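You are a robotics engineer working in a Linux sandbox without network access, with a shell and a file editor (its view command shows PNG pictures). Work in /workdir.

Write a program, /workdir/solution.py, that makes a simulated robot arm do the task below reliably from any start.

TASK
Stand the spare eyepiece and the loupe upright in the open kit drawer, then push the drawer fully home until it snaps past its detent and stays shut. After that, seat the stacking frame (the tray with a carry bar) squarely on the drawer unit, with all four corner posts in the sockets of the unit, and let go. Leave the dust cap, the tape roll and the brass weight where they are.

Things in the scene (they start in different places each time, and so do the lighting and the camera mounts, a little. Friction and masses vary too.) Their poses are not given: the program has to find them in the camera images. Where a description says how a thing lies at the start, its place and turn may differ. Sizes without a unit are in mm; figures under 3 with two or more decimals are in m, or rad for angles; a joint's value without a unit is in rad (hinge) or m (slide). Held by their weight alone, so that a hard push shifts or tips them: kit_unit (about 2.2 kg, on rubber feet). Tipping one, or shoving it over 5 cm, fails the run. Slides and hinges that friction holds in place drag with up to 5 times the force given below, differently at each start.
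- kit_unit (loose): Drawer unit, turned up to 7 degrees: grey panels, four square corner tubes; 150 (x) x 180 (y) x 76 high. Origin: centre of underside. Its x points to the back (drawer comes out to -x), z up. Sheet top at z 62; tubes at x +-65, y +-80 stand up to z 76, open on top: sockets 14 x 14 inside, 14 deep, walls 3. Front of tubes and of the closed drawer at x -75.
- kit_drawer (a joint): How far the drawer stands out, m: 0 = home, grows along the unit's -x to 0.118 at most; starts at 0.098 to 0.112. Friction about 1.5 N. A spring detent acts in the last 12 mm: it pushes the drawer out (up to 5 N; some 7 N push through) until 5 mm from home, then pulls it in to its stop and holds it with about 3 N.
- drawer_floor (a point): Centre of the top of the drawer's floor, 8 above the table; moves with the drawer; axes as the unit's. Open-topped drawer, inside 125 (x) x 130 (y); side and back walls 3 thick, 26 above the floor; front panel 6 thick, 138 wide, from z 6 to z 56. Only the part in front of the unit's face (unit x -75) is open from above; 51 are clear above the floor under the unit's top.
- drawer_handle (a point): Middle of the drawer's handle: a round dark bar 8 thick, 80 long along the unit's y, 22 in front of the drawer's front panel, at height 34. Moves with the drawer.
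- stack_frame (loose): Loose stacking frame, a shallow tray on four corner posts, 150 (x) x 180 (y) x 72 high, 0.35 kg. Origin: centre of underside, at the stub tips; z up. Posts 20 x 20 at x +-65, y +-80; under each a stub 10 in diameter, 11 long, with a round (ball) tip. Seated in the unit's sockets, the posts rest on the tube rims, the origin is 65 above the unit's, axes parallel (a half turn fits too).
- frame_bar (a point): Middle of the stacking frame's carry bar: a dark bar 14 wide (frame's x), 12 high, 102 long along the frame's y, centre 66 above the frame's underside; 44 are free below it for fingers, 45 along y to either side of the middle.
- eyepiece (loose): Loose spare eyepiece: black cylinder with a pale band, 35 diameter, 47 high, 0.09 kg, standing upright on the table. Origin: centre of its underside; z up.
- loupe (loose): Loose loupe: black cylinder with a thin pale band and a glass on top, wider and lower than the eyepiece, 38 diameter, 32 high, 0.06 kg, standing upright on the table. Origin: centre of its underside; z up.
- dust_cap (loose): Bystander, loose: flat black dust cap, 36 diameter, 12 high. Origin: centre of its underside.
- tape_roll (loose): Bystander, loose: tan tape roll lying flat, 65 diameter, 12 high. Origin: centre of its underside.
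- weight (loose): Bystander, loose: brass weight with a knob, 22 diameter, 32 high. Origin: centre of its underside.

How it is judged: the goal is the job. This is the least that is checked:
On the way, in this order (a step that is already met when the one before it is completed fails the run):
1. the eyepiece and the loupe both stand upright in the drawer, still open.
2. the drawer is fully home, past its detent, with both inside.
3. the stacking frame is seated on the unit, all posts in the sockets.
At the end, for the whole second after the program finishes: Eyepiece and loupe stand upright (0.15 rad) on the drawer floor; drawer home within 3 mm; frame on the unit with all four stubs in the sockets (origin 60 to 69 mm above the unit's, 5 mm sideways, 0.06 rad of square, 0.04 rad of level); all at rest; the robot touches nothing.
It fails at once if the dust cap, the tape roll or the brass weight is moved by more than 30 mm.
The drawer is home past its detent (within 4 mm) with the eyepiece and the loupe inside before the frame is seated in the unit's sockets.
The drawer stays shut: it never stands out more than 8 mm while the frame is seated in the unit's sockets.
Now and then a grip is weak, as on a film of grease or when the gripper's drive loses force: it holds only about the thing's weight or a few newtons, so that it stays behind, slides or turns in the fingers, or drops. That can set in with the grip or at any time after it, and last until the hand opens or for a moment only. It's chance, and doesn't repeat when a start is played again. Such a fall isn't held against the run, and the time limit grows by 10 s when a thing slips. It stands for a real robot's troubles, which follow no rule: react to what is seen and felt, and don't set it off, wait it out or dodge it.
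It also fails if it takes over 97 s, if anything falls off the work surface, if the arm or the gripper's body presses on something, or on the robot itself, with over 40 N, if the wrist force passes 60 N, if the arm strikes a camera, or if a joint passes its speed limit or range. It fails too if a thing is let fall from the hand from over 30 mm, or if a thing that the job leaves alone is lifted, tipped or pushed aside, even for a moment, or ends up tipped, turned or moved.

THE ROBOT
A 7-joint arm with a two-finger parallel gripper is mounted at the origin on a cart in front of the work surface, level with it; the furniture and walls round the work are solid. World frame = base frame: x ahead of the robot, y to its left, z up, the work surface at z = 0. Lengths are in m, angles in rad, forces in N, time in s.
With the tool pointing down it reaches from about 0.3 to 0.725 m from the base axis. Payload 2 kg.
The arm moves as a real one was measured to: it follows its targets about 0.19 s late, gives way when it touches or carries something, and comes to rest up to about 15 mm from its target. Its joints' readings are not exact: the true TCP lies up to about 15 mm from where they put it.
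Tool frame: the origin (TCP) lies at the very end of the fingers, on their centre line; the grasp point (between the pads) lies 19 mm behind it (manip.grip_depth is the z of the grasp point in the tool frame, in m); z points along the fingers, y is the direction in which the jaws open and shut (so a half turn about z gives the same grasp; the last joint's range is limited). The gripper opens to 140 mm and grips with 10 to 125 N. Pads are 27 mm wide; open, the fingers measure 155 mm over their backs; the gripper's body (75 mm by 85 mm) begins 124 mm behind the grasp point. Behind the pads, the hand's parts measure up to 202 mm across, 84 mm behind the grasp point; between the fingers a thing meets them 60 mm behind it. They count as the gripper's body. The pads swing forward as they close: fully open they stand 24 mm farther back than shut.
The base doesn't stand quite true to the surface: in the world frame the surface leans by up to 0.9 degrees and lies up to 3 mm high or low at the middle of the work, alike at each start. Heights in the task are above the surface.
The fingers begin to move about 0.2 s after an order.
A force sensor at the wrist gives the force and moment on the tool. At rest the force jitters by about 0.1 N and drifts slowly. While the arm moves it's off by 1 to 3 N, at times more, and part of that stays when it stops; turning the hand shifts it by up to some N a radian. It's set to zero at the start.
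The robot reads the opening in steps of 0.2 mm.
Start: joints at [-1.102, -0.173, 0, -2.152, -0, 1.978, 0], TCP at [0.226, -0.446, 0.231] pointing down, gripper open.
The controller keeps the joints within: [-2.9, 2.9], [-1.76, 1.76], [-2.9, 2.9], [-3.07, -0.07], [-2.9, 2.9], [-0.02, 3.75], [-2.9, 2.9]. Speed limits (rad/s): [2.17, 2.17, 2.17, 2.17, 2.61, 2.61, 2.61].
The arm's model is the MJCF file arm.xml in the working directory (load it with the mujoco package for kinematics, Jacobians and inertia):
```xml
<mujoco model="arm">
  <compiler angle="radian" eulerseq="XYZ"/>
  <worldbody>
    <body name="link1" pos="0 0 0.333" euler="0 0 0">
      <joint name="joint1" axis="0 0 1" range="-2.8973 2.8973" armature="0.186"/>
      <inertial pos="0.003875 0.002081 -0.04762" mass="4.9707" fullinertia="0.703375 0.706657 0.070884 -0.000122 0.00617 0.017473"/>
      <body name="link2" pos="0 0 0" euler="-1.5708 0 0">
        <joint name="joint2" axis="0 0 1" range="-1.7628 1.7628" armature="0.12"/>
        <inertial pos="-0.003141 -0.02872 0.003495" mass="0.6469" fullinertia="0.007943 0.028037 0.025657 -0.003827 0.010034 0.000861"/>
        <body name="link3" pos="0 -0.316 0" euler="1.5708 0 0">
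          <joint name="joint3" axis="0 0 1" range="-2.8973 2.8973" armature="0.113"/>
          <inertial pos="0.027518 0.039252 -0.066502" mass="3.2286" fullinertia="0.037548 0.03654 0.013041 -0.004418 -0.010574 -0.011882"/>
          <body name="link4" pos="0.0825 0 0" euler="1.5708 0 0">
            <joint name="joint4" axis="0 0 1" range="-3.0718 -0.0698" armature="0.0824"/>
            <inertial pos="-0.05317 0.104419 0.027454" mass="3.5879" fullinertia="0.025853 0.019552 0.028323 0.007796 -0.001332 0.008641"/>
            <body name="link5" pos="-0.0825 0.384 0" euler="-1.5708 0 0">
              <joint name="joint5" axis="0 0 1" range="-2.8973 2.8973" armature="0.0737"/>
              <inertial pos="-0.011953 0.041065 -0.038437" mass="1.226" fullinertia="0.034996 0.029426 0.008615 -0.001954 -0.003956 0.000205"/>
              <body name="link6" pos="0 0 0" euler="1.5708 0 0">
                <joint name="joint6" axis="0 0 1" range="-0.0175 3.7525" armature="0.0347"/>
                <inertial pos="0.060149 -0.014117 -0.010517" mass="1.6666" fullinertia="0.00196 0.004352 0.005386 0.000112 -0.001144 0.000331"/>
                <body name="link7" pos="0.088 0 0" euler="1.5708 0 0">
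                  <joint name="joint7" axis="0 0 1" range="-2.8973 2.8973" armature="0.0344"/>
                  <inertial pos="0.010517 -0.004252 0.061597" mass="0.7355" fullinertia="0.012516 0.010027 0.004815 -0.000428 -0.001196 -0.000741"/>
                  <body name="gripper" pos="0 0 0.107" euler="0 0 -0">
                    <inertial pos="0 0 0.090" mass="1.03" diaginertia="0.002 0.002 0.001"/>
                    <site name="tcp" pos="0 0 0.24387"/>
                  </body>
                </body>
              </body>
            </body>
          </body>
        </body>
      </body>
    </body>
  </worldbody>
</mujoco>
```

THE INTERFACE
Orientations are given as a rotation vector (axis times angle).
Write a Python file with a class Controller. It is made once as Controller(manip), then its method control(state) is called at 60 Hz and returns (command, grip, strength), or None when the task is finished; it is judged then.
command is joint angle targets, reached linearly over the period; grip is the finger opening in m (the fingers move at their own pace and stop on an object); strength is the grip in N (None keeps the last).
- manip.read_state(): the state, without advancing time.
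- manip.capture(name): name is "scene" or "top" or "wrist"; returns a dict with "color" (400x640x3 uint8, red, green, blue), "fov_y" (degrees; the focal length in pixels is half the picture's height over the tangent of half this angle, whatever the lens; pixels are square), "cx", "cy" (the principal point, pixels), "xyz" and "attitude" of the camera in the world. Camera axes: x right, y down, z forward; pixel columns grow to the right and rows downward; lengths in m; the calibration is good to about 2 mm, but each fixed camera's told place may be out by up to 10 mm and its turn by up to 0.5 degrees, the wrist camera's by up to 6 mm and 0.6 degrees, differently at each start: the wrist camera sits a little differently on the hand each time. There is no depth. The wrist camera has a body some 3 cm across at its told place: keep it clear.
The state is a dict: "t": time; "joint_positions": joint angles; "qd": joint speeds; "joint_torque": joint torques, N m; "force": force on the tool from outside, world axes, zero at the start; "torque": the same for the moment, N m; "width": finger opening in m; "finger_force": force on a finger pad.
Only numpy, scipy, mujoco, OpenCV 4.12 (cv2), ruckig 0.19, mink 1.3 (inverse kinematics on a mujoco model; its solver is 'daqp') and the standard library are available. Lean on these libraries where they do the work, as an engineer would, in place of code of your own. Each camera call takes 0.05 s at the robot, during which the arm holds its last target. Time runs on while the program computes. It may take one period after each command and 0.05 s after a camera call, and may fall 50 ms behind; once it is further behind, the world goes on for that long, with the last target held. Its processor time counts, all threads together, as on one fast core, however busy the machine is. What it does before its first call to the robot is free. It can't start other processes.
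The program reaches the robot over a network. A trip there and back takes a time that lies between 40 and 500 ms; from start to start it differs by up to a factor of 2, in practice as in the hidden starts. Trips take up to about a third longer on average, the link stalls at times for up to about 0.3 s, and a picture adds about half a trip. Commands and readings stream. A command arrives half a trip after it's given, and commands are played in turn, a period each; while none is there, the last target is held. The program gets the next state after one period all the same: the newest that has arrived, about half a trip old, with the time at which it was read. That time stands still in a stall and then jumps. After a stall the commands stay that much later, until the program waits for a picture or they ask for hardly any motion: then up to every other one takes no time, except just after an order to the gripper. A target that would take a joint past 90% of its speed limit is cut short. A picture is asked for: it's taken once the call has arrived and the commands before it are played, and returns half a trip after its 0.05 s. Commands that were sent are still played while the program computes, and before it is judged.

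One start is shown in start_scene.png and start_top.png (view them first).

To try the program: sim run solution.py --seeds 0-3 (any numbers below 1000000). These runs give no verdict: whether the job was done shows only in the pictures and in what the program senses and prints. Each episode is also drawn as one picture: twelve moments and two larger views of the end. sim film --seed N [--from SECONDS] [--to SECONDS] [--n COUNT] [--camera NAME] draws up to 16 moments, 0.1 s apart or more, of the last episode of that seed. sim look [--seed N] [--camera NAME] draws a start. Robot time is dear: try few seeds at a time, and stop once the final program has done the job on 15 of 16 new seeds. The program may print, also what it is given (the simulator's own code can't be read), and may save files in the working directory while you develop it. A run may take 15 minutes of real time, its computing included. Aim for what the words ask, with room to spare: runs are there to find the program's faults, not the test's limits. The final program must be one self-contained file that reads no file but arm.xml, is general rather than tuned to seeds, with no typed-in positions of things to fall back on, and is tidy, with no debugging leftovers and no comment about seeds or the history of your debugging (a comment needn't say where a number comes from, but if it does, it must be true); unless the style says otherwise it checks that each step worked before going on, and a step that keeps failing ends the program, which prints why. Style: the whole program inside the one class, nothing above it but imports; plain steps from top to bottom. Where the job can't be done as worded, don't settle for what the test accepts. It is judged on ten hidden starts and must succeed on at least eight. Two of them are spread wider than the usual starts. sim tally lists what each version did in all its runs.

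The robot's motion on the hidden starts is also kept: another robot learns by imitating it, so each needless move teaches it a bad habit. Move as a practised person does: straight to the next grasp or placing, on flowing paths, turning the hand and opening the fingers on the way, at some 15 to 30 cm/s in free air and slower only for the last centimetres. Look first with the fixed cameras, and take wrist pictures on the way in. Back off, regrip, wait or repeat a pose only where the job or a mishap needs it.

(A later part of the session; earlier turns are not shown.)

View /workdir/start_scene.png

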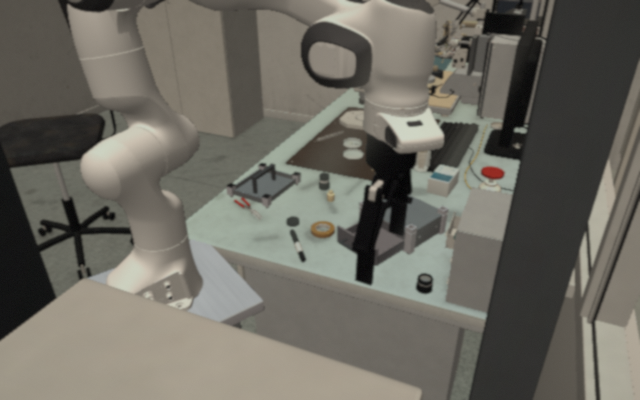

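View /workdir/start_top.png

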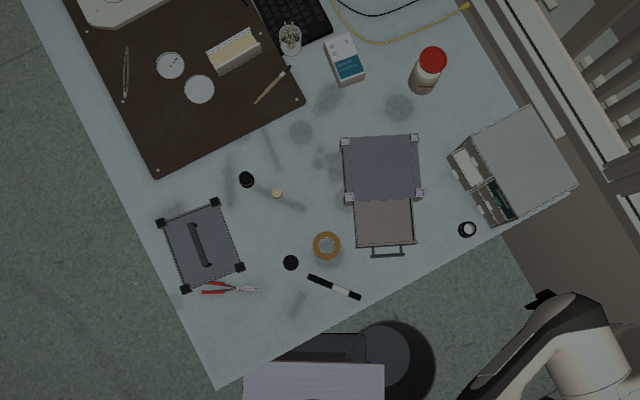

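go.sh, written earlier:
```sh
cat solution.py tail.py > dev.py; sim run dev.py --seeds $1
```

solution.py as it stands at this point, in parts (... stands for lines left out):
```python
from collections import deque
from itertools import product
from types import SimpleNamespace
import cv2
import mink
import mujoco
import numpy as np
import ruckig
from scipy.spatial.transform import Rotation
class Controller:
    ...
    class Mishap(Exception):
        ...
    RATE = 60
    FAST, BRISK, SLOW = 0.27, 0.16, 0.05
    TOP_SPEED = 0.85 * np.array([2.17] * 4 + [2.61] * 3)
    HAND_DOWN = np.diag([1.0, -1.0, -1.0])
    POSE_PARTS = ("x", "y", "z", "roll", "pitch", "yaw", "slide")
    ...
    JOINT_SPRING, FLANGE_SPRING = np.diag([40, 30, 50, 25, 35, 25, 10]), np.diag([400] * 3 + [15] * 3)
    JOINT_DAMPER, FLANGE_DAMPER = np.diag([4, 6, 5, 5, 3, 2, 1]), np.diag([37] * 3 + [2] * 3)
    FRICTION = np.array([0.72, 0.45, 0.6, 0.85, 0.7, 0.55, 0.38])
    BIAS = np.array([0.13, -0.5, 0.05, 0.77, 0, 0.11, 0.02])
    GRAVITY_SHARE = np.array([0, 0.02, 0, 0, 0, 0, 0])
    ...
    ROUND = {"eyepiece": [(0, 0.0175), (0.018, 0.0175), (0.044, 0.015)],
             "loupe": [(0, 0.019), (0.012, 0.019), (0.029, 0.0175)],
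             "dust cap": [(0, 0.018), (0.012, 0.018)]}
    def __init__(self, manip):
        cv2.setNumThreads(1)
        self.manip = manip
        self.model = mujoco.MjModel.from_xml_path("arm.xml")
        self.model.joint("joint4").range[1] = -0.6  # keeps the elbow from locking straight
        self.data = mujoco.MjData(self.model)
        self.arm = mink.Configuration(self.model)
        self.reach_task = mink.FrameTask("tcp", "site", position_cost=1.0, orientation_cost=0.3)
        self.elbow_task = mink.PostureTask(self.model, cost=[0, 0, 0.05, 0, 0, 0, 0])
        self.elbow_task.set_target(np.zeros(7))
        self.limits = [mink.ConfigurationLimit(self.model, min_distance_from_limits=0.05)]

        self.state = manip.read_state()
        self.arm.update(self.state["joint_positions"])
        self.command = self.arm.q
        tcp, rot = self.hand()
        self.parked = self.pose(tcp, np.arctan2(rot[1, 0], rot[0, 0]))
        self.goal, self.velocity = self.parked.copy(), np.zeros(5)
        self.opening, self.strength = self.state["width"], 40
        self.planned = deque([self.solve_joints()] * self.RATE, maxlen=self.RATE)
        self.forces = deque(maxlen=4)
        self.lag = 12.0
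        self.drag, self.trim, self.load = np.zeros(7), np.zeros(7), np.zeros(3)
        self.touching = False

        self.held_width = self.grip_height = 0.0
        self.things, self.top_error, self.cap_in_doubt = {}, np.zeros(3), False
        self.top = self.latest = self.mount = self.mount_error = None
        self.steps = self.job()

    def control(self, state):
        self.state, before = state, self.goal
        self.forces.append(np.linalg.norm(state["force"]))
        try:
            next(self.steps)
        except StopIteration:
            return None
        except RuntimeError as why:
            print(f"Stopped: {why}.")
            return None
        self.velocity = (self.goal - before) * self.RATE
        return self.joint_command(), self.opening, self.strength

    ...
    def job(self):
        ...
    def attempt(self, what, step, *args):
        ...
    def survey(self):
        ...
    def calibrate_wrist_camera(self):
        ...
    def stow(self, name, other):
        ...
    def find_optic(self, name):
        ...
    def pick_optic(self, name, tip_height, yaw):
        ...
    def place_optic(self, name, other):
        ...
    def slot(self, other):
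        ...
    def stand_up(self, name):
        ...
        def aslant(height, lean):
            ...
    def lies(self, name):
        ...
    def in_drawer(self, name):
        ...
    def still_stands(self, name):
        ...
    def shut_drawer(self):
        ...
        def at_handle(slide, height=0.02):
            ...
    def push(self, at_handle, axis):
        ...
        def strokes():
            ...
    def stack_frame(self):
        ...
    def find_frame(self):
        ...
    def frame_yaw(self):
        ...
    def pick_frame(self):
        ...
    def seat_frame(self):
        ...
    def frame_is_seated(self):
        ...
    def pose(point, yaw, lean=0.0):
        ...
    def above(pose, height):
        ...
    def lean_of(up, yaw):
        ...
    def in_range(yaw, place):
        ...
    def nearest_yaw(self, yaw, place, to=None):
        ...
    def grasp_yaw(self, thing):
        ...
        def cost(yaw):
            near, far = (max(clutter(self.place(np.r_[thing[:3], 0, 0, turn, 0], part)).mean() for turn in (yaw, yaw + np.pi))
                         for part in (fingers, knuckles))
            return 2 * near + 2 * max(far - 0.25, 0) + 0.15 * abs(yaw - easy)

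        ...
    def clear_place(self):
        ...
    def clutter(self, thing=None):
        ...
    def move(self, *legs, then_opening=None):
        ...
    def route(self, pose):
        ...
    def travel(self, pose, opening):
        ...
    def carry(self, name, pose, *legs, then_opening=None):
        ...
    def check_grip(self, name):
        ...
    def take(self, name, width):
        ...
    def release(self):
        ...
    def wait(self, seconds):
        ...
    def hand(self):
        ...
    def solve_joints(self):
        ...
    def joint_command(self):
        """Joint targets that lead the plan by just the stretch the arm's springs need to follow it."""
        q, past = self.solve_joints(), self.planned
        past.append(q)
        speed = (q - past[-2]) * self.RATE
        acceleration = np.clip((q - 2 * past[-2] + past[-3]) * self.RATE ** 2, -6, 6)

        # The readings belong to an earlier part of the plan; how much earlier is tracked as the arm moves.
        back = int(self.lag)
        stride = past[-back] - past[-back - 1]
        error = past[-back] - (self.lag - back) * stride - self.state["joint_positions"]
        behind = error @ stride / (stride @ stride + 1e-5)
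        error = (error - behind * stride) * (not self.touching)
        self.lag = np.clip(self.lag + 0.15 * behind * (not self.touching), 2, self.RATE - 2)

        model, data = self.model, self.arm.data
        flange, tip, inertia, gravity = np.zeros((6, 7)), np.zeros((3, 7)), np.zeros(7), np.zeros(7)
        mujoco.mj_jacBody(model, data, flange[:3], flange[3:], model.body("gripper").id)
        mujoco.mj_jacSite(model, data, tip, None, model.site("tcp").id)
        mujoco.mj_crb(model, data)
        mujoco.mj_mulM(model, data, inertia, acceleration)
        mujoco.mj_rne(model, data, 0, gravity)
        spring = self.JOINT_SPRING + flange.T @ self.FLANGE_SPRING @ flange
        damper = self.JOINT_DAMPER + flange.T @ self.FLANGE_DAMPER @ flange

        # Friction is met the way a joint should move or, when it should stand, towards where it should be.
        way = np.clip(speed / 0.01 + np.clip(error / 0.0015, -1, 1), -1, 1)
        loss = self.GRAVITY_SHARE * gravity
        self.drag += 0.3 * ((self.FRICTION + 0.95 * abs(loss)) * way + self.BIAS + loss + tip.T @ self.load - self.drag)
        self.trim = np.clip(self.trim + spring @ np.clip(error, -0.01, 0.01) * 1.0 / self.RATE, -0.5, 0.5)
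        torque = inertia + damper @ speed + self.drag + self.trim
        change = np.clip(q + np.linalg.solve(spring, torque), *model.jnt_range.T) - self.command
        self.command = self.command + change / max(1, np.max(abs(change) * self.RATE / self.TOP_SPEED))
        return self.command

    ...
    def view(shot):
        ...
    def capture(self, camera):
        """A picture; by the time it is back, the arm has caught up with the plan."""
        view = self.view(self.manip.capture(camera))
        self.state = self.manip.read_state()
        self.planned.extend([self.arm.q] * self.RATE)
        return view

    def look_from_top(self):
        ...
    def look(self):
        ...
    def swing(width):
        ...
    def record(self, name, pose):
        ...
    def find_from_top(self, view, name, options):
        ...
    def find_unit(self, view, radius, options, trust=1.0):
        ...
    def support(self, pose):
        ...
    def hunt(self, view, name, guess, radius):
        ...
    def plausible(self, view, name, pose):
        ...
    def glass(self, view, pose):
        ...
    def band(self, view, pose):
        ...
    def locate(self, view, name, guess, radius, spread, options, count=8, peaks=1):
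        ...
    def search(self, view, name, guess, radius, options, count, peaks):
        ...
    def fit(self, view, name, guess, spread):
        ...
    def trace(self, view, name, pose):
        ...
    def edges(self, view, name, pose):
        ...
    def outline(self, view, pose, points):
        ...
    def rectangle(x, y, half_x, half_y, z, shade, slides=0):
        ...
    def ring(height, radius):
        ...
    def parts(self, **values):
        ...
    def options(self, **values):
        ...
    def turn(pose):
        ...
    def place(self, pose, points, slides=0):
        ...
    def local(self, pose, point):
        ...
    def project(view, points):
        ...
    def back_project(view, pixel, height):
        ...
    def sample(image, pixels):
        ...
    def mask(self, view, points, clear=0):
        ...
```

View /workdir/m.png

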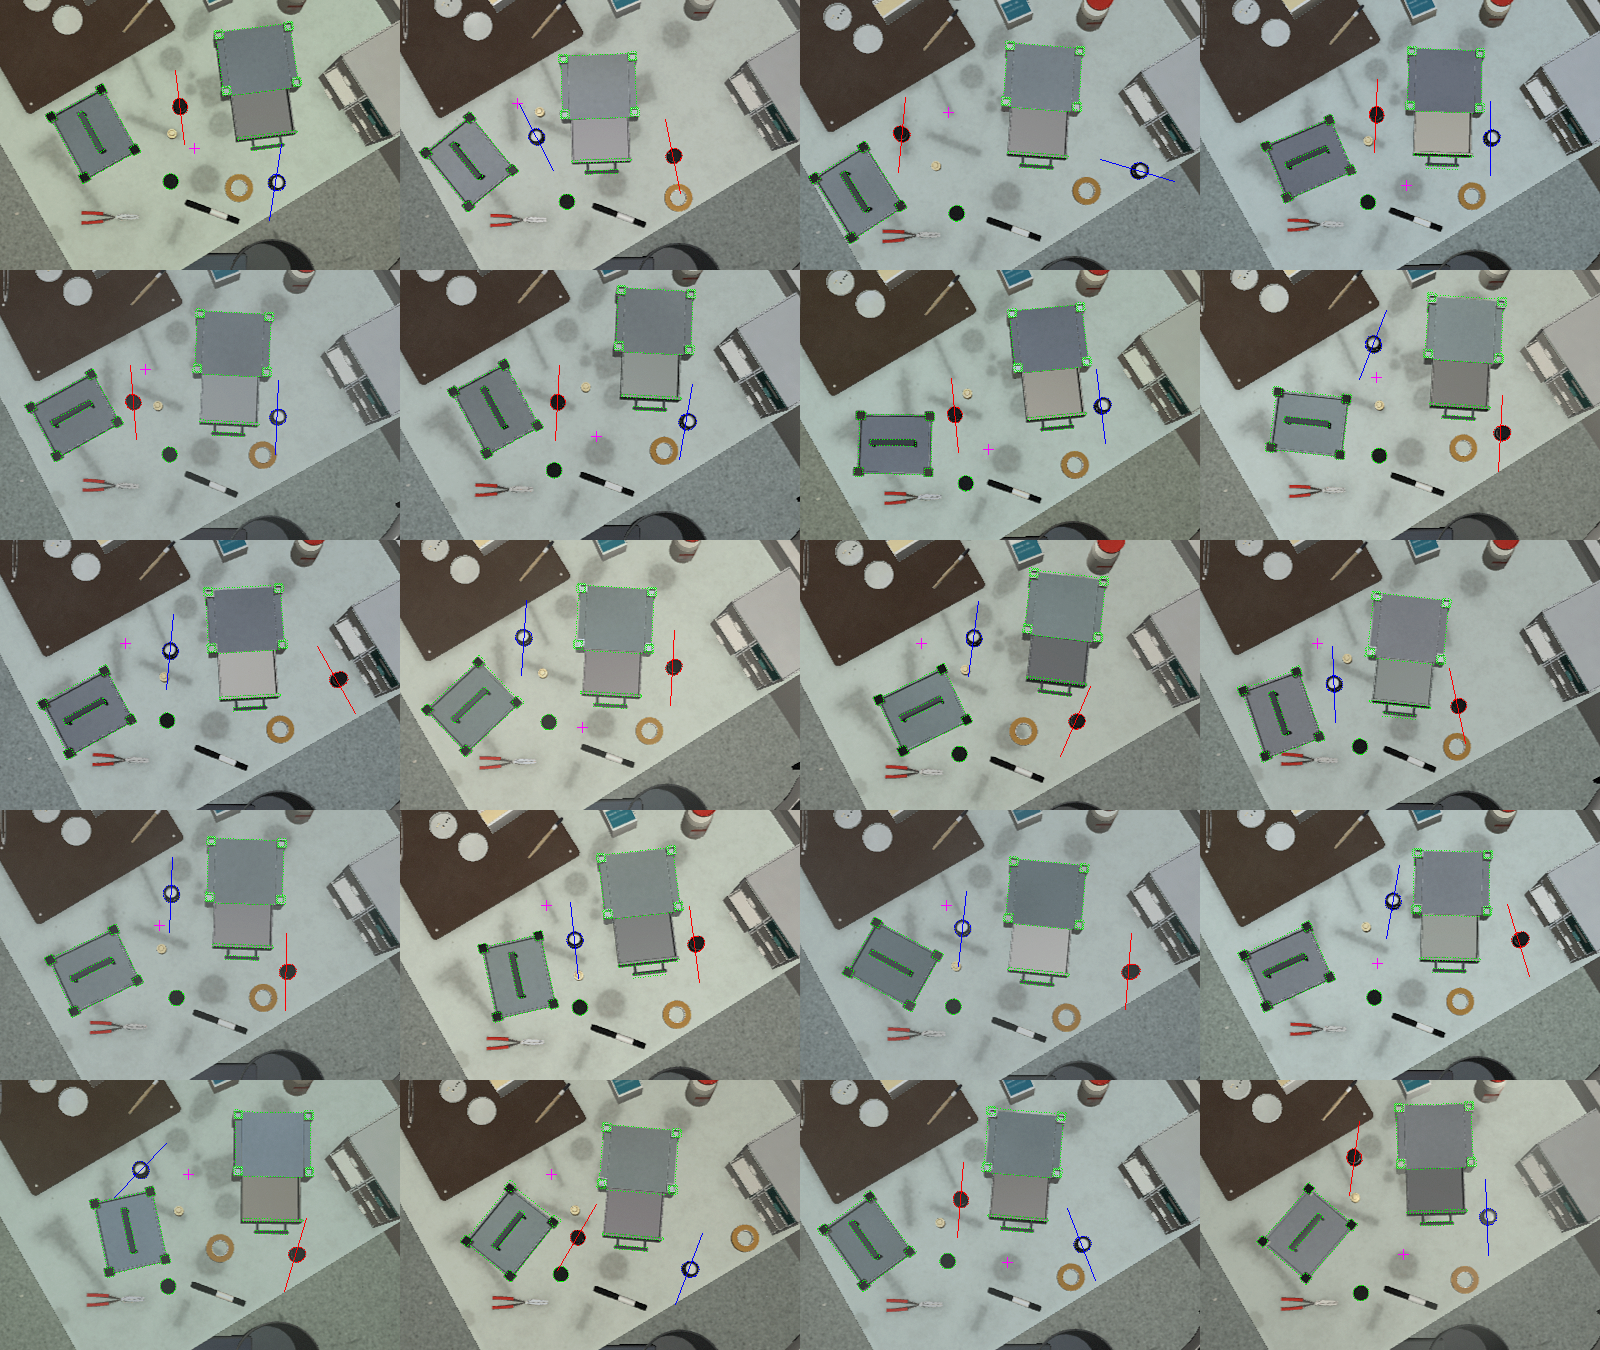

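```bash
cd /workdir; sed -i 's/return 2 \* near + 2 \* max(far - 0.25, 0) + 0.15 \* abs(yaw - easy)/return near + 3 * max(far - 0.25, 0) + 0.3 * abs(yaw - easy)/' solution.py; sh go.sh 3-4; sh go.sh 7-8
```

```text
seed 3: ran (28.97 s, 0.78 s of it while the program computed)
  peaks (forces smoothed over 0.04 s; joint_speed as a share of its limit): {'wrist_N': 8.6, 'joint_speed': 0.48}
  printed:
    frame rel [ 0.001  -0.0029  0.0644] [-0.003  -0.0062 -0.0031] True
    Done: both optics stand in the shut drawer and the frame is seated.
    log 341906 mount [0.001  0.0007 0.0027] top [ 0.0075 -0.0019  0.0043]
    unit0.49 fram0.60 pads0.52 eyep0.84 unit0.61 eyep0.89 loup0.86 unit0.58 loup0.82 eyep0.75 unit0.63 fram0.71 fram0.66 unit0.52 fram0.66
    unit [array([ 0.6265, -0.002 ,  0.0104, -0.0236, -0.0115,  0.0331,  0.099 ])] moves [ 1.3  1.8  1.6 -2.1 -0.3] [  0.3  -1.9  -0.8  -0.8 -98.9] [ 1.9 -2.2 -0.9 -3.   0. ]
    eyepiece [-126.  -31.    7.] loupe [-123.   36.   11.] weak ticks 6
seed 4: ran (30.28 s, 0.72 s of it while the program computed)
  peaks (forces smoothed over 0.04 s; joint_speed as a share of its limit): {'wrist_N': 7.17, 'joint_speed': 0.4}
  printed:
    frame rel [ 0.0005 -0.0028  0.0646] [-0.0073 -0.0046  0.0016] True
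    Done: both optics stand in the shut drawer and the frame is seated.
    log 339860 mount [-0.0002  0.0008 -0.0045] top [ 0.0153 -0.0197  0.0092]
    unit0.53 fram0.55 pads0.51 loup0.84 unit0.65 loup0.82 eyep0.78 unit0.56 eyep0.85 loup0.80 unit0.67 fram0.68 fram0.56 unit0.60 fram0.62
    unit [array([ 0.6721, -0.1227,  0.0117, -0.0257, -0.0124, -0.082 ,  0.1061])] moves [ 2.1  1.6  1.8 -1.  -0.1] [  -0.2   -1.9   -0.6   -1.2 -106.4] [ 1.3 -2.7 -1.4 -5.4  0. ]
    eyepiece [-125.   34.    9.] loupe [-127.  -29.   10.] weak ticks 4
seed 3 drawn, picture: /workdir/pics/film_13_3.png
seed 4 drawn, picture: /workdir/pics/film_13_4.png
2 run
seed 7: ran (28.84 s, 0.71 s of it while the program computed)
  peaks (forces smoothed over 0.04 s; joint_speed as a share of its limit): {'wrist_N': 9.76, 'joint_speed': 0.45}
  printed:
    frame rel [ 0.     -0.0027  0.0658] [-0.004   0.008  -0.0043] True
    Done: both optics stand in the shut drawer and the frame is seated.
    log 336883 mount [ 0.0018 -0.0006  0.0014] top [ 0.0064 -0.0105  0.0065]
    unit0.52 fram0.62 pads0.51 loup0.81 unit0.65 loup0.85 eyep0.74 unit0.61 eyep0.87 loup0.80 unit0.66 fram0.68 fram0.53 unit0.57 fram0.62
    unit [array([ 0.6968, -0.1619,  0.0125, -0.0314, -0.0145, -0.0476,  0.1017])] moves [ 2.   1.3  1.9  0.3 -0.3] [   0.7   -2.    -0.8   -4.  -101.8] [ 0.9 -2.  -2.4 -2.8  0. ]
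    eyepiece [-123.   34.   10.] loupe [-126.  -29.   10.] weak ticks 7
seed 8: ran (31.38 s, 0.7 s of it while the program computed)
  peaks (forces smoothed over 0.04 s; joint_speed as a share of its limit): {'wrist_N': 7.7, 'joint_speed': 0.42}
  printed:
    frame rel [-0.0003 -0.0021  0.0641] [-0.0043  0.0071 -0.0008] True
    Done: both optics stand in the shut drawer and the frame is seated.
    log 314820 mount [ 0.0027 -0.0009  0.0011] top [ 0.0073 -0.0036  0.0077]
    unit0.54 fram0.60 pads0.51 loup0.84 unit0.70 loup0.83 eyep0.75 unit0.62 eyep0.87 loup0.81 unit0.72 fram0.71 fram0.63 unit0.66 fram0.63
    unit [array([ 0.6785, -0.1379,  0.0125, -0.0288, -0.0134,  0.0766,  0.1096])] moves [ 1.5  1.5  1.5 -1.2  0.1] [   0.4   -1.7   -0.7   -2.2 -110.1] [ 0.4 -1.5 -1.7 -2.   0. ]
    eyepiece [-126.   34.    9.] loupe [-128.  -29.   10.] weak ticks 6
seed 7 drawn, picture: /workdir/pics/film_15_7.png
seed 8 drawn, picture: /workdir/pics/film_15_8.png
2 run
```

```bash
cd /workdir; python show.py 336883; cp m2.png m3.png; python - <<'E'
import cv2,numpy as np
cv2.imwrite('m2.png',np.vstack([np.hstack([cv2.imread(f'pics/film_{s}.png')[675:,:600] for s in r]) for r in (('13_3','13_4'),('15_7','15_8'))]))
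E
```

View /workdir/m3.png

View /workdir/m2.png

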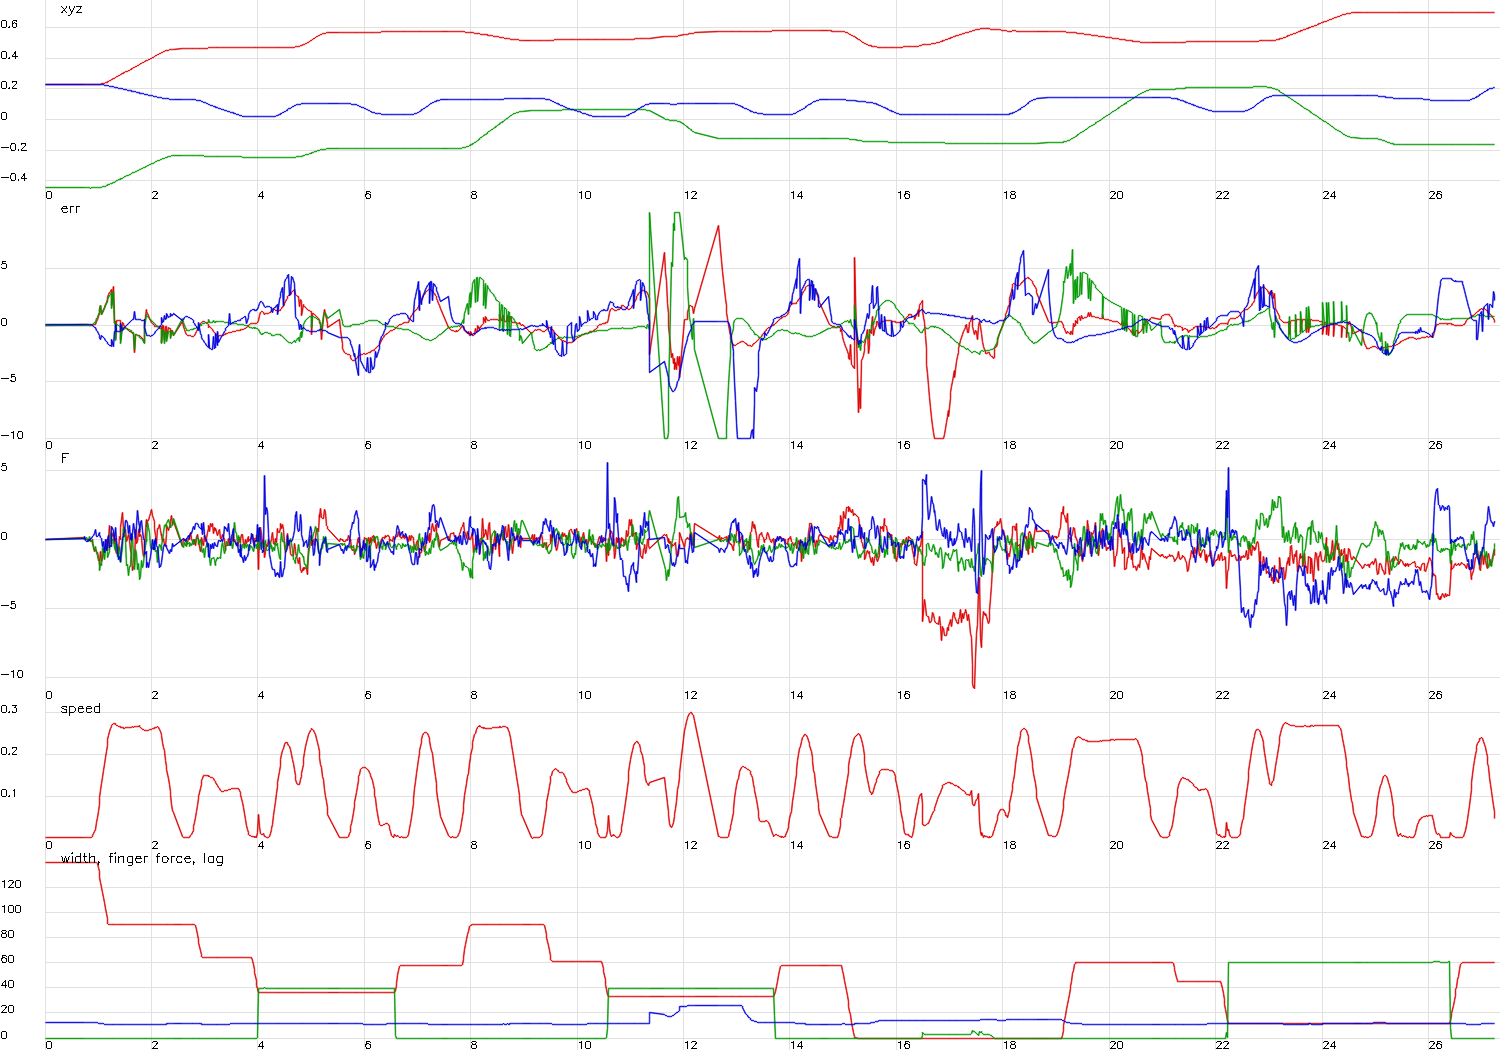

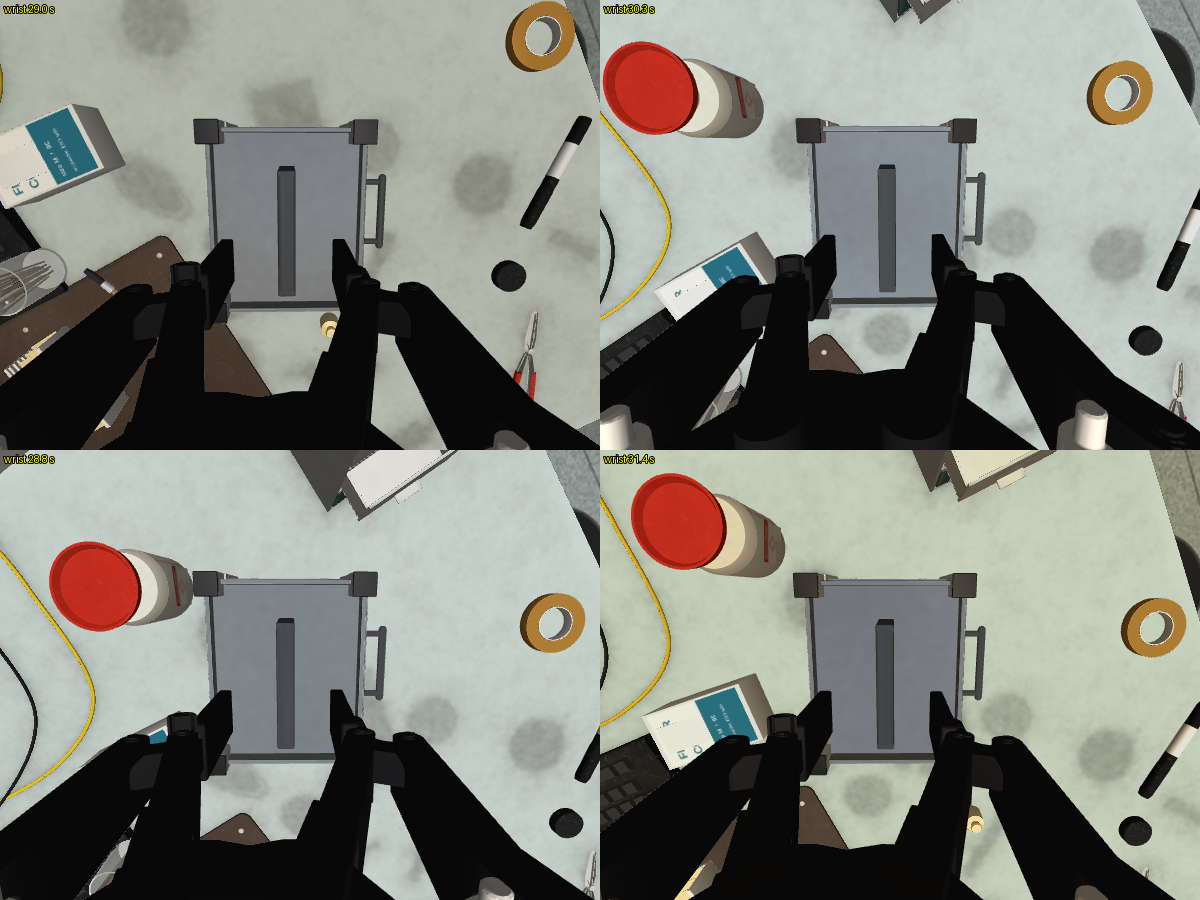

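```bash
cd /workdir; python - <<'E'
s=open('solution.py').read()
s=s.replace('''        self.state, before = state, self.goal
        self.forces''','''        self.stalled, self.state, before = state["t"] <= self.state["t"], state, self.goal
        self.forces''')
s=s.replace("        self.lag = 12.0\n","        self.lag, self.usual_lag = 12.0, self.RATE\n").replace("        self.touching = False\n\n        self.held_width","        self.touching = self.stalled = False\n\n        self.held_width")
s=s.replace('''        behind = error @ stride / (stride @ stride + 1e-5)
        error = (error - behind * stride) * (not self.touching)
        self.lag = np.clip(self.lag + 0.15 * behind * (not self.touching), 2, self.RATE - 2)
''','''        if self.touching or self.stalled:
            error = np.zeros(7)
        behind = error @ stride / (stride @ stride + 1e-5)
        error -= behind * stride
        self.lag = np.clip(self.lag + 0.15 * behind, 2, self.RATE - 2)
''')
s=s.replace('''"""A picture; by the time it is back, the arm has caught up with the plan."""''','''"""A picture; by the time it is back, the arm has caught up with the plan and any backlog is gone."""''')
s=s.replace('''        self.planned.extend([self.arm.q] * self.RATE)
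''','''        self.planned.extend([self.arm.q] * self.RATE)
        self.lag = self.usual_lag = min(self.lag, self.usual_lag + 1)
''')
open('solution.py','w').write(s)
E
cat > inj.py <<'E'

_Dev = Controller
class Controller(_Dev):
    DROPS = dict(__DROPS__)
    n_open = 0; since = 0
    def take(s, name, width):
        yield from super().take(name, width); s.since = 0; s.hname = name
    def control(s, st):
        r = super().control(st); s.since += 1
        if r is None: return r
        if s.held_width and s.DROPS.get(getattr(s, 'hname', None)) == s.since:
            print('INJECT drop', s.hname, st['t']); s.DROPS.pop(s.hname); s.n_open = 10; s.w_open = s.held_width + .012
        if s.n_open: s.n_open -= 1; return r[0], s.w_open, r[2]
        return r
    def record(s, name, pose):
        super().record(name, pose); print('  seen', name, round(s.state['t'], 1), pose)
E
cat > goi.sh <<'E'
cat solution.py tail.py > dev_drop.py; sed "s/__DROPS__/$2/" inj.py >> dev_drop.py; sim run dev_drop.py --seeds $1
E
sh goi.sh 4 "eyepiece=42,frame=70"
```

```text
seed 4: ran (68.98 s, 7.17 s of it while the program computed)
  peaks (forces smoothed over 0.04 s; joint_speed as a share of its limit): {'wrist_N': 7.39, 'joint_speed': 0.52}
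  printed:
      seen loupe 2.2 [ 0.4524 -0.3502  0.0088  0.      0.      0.      0.    ]
      seen loupe 7.9 [ 0.5459 -0.1427  0.02   -0.0257 -0.0108 -0.082   0.    ]
      seen eyepiece 9.8 [0.56   0.2126 0.008  0.     0.     0.     0.    ]
    INJECT drop eyepiece 11.9333
    Trying to stow the eyepiece, at 12.5 s: it slipped from the fingers.
      seen eyepiece 17.9 [ 0.5776  0.1099  0.0263  0.      1.5708 -0.1231  0.    ]
      seen eyepiece 21.6 [ 0.5823  0.1207  0.028   0.      1.5708 -0.1188  0.    ]
      seen eyepiece 34.1 [0.5514 0.0694 0.0074 0.     0.     0.     0.    ]
      seen eyepiece 39.7 [ 0.5526 -0.0811  0.0177 -0.0235 -0.0132 -0.0824  0.    ]
    INJECT drop frame 48.7
    Trying to seat the frame, at 49.2 s: it slipped from the fingers.
    frame rel [ 0.0005 -0.0014  0.0645] [-0.0079 -0.0035  0.0006] True
    Done: both optics stand in the shut drawer and the frame is seated.
    log 339860 mount [-0.0002  0.0008 -0.0044] top [ 0.0153 -0.0199  0.0088]
    unit0.53 fram0.55 pads0.51 loup0.83 unit0.66 loup0.82 eyep0.78 eyep0.29 eyep0.59 eyep0.77 unit0.58 eyep0.86 loup0.77 unit0.66 fram0.67 fram0.21 fram0.38 fram0.39 fram0.43 fram0.39 fram0.39 fram0.43 fram0.22 fram0.44 unit0.60 fram0.56
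    unit [array([ 0.6719, -0.1227,  0.0119, -0.0257, -0.0108, -0.082 ,  0.1058])] moves [ 2.2  1.7  1.7 -0.3 -0.1] [  -0.3   -2.1   -0.6   -2.5 -106.1] [ 1.4 -2.6 -1.6 -4.8  0. ]
    eyepiece [-126.   33.    9.] loupe [-127.  -29.    9.] weak ticks 13
seed 4 drawn, picture: /workdir/pics/film_16_4.png
1 run
```

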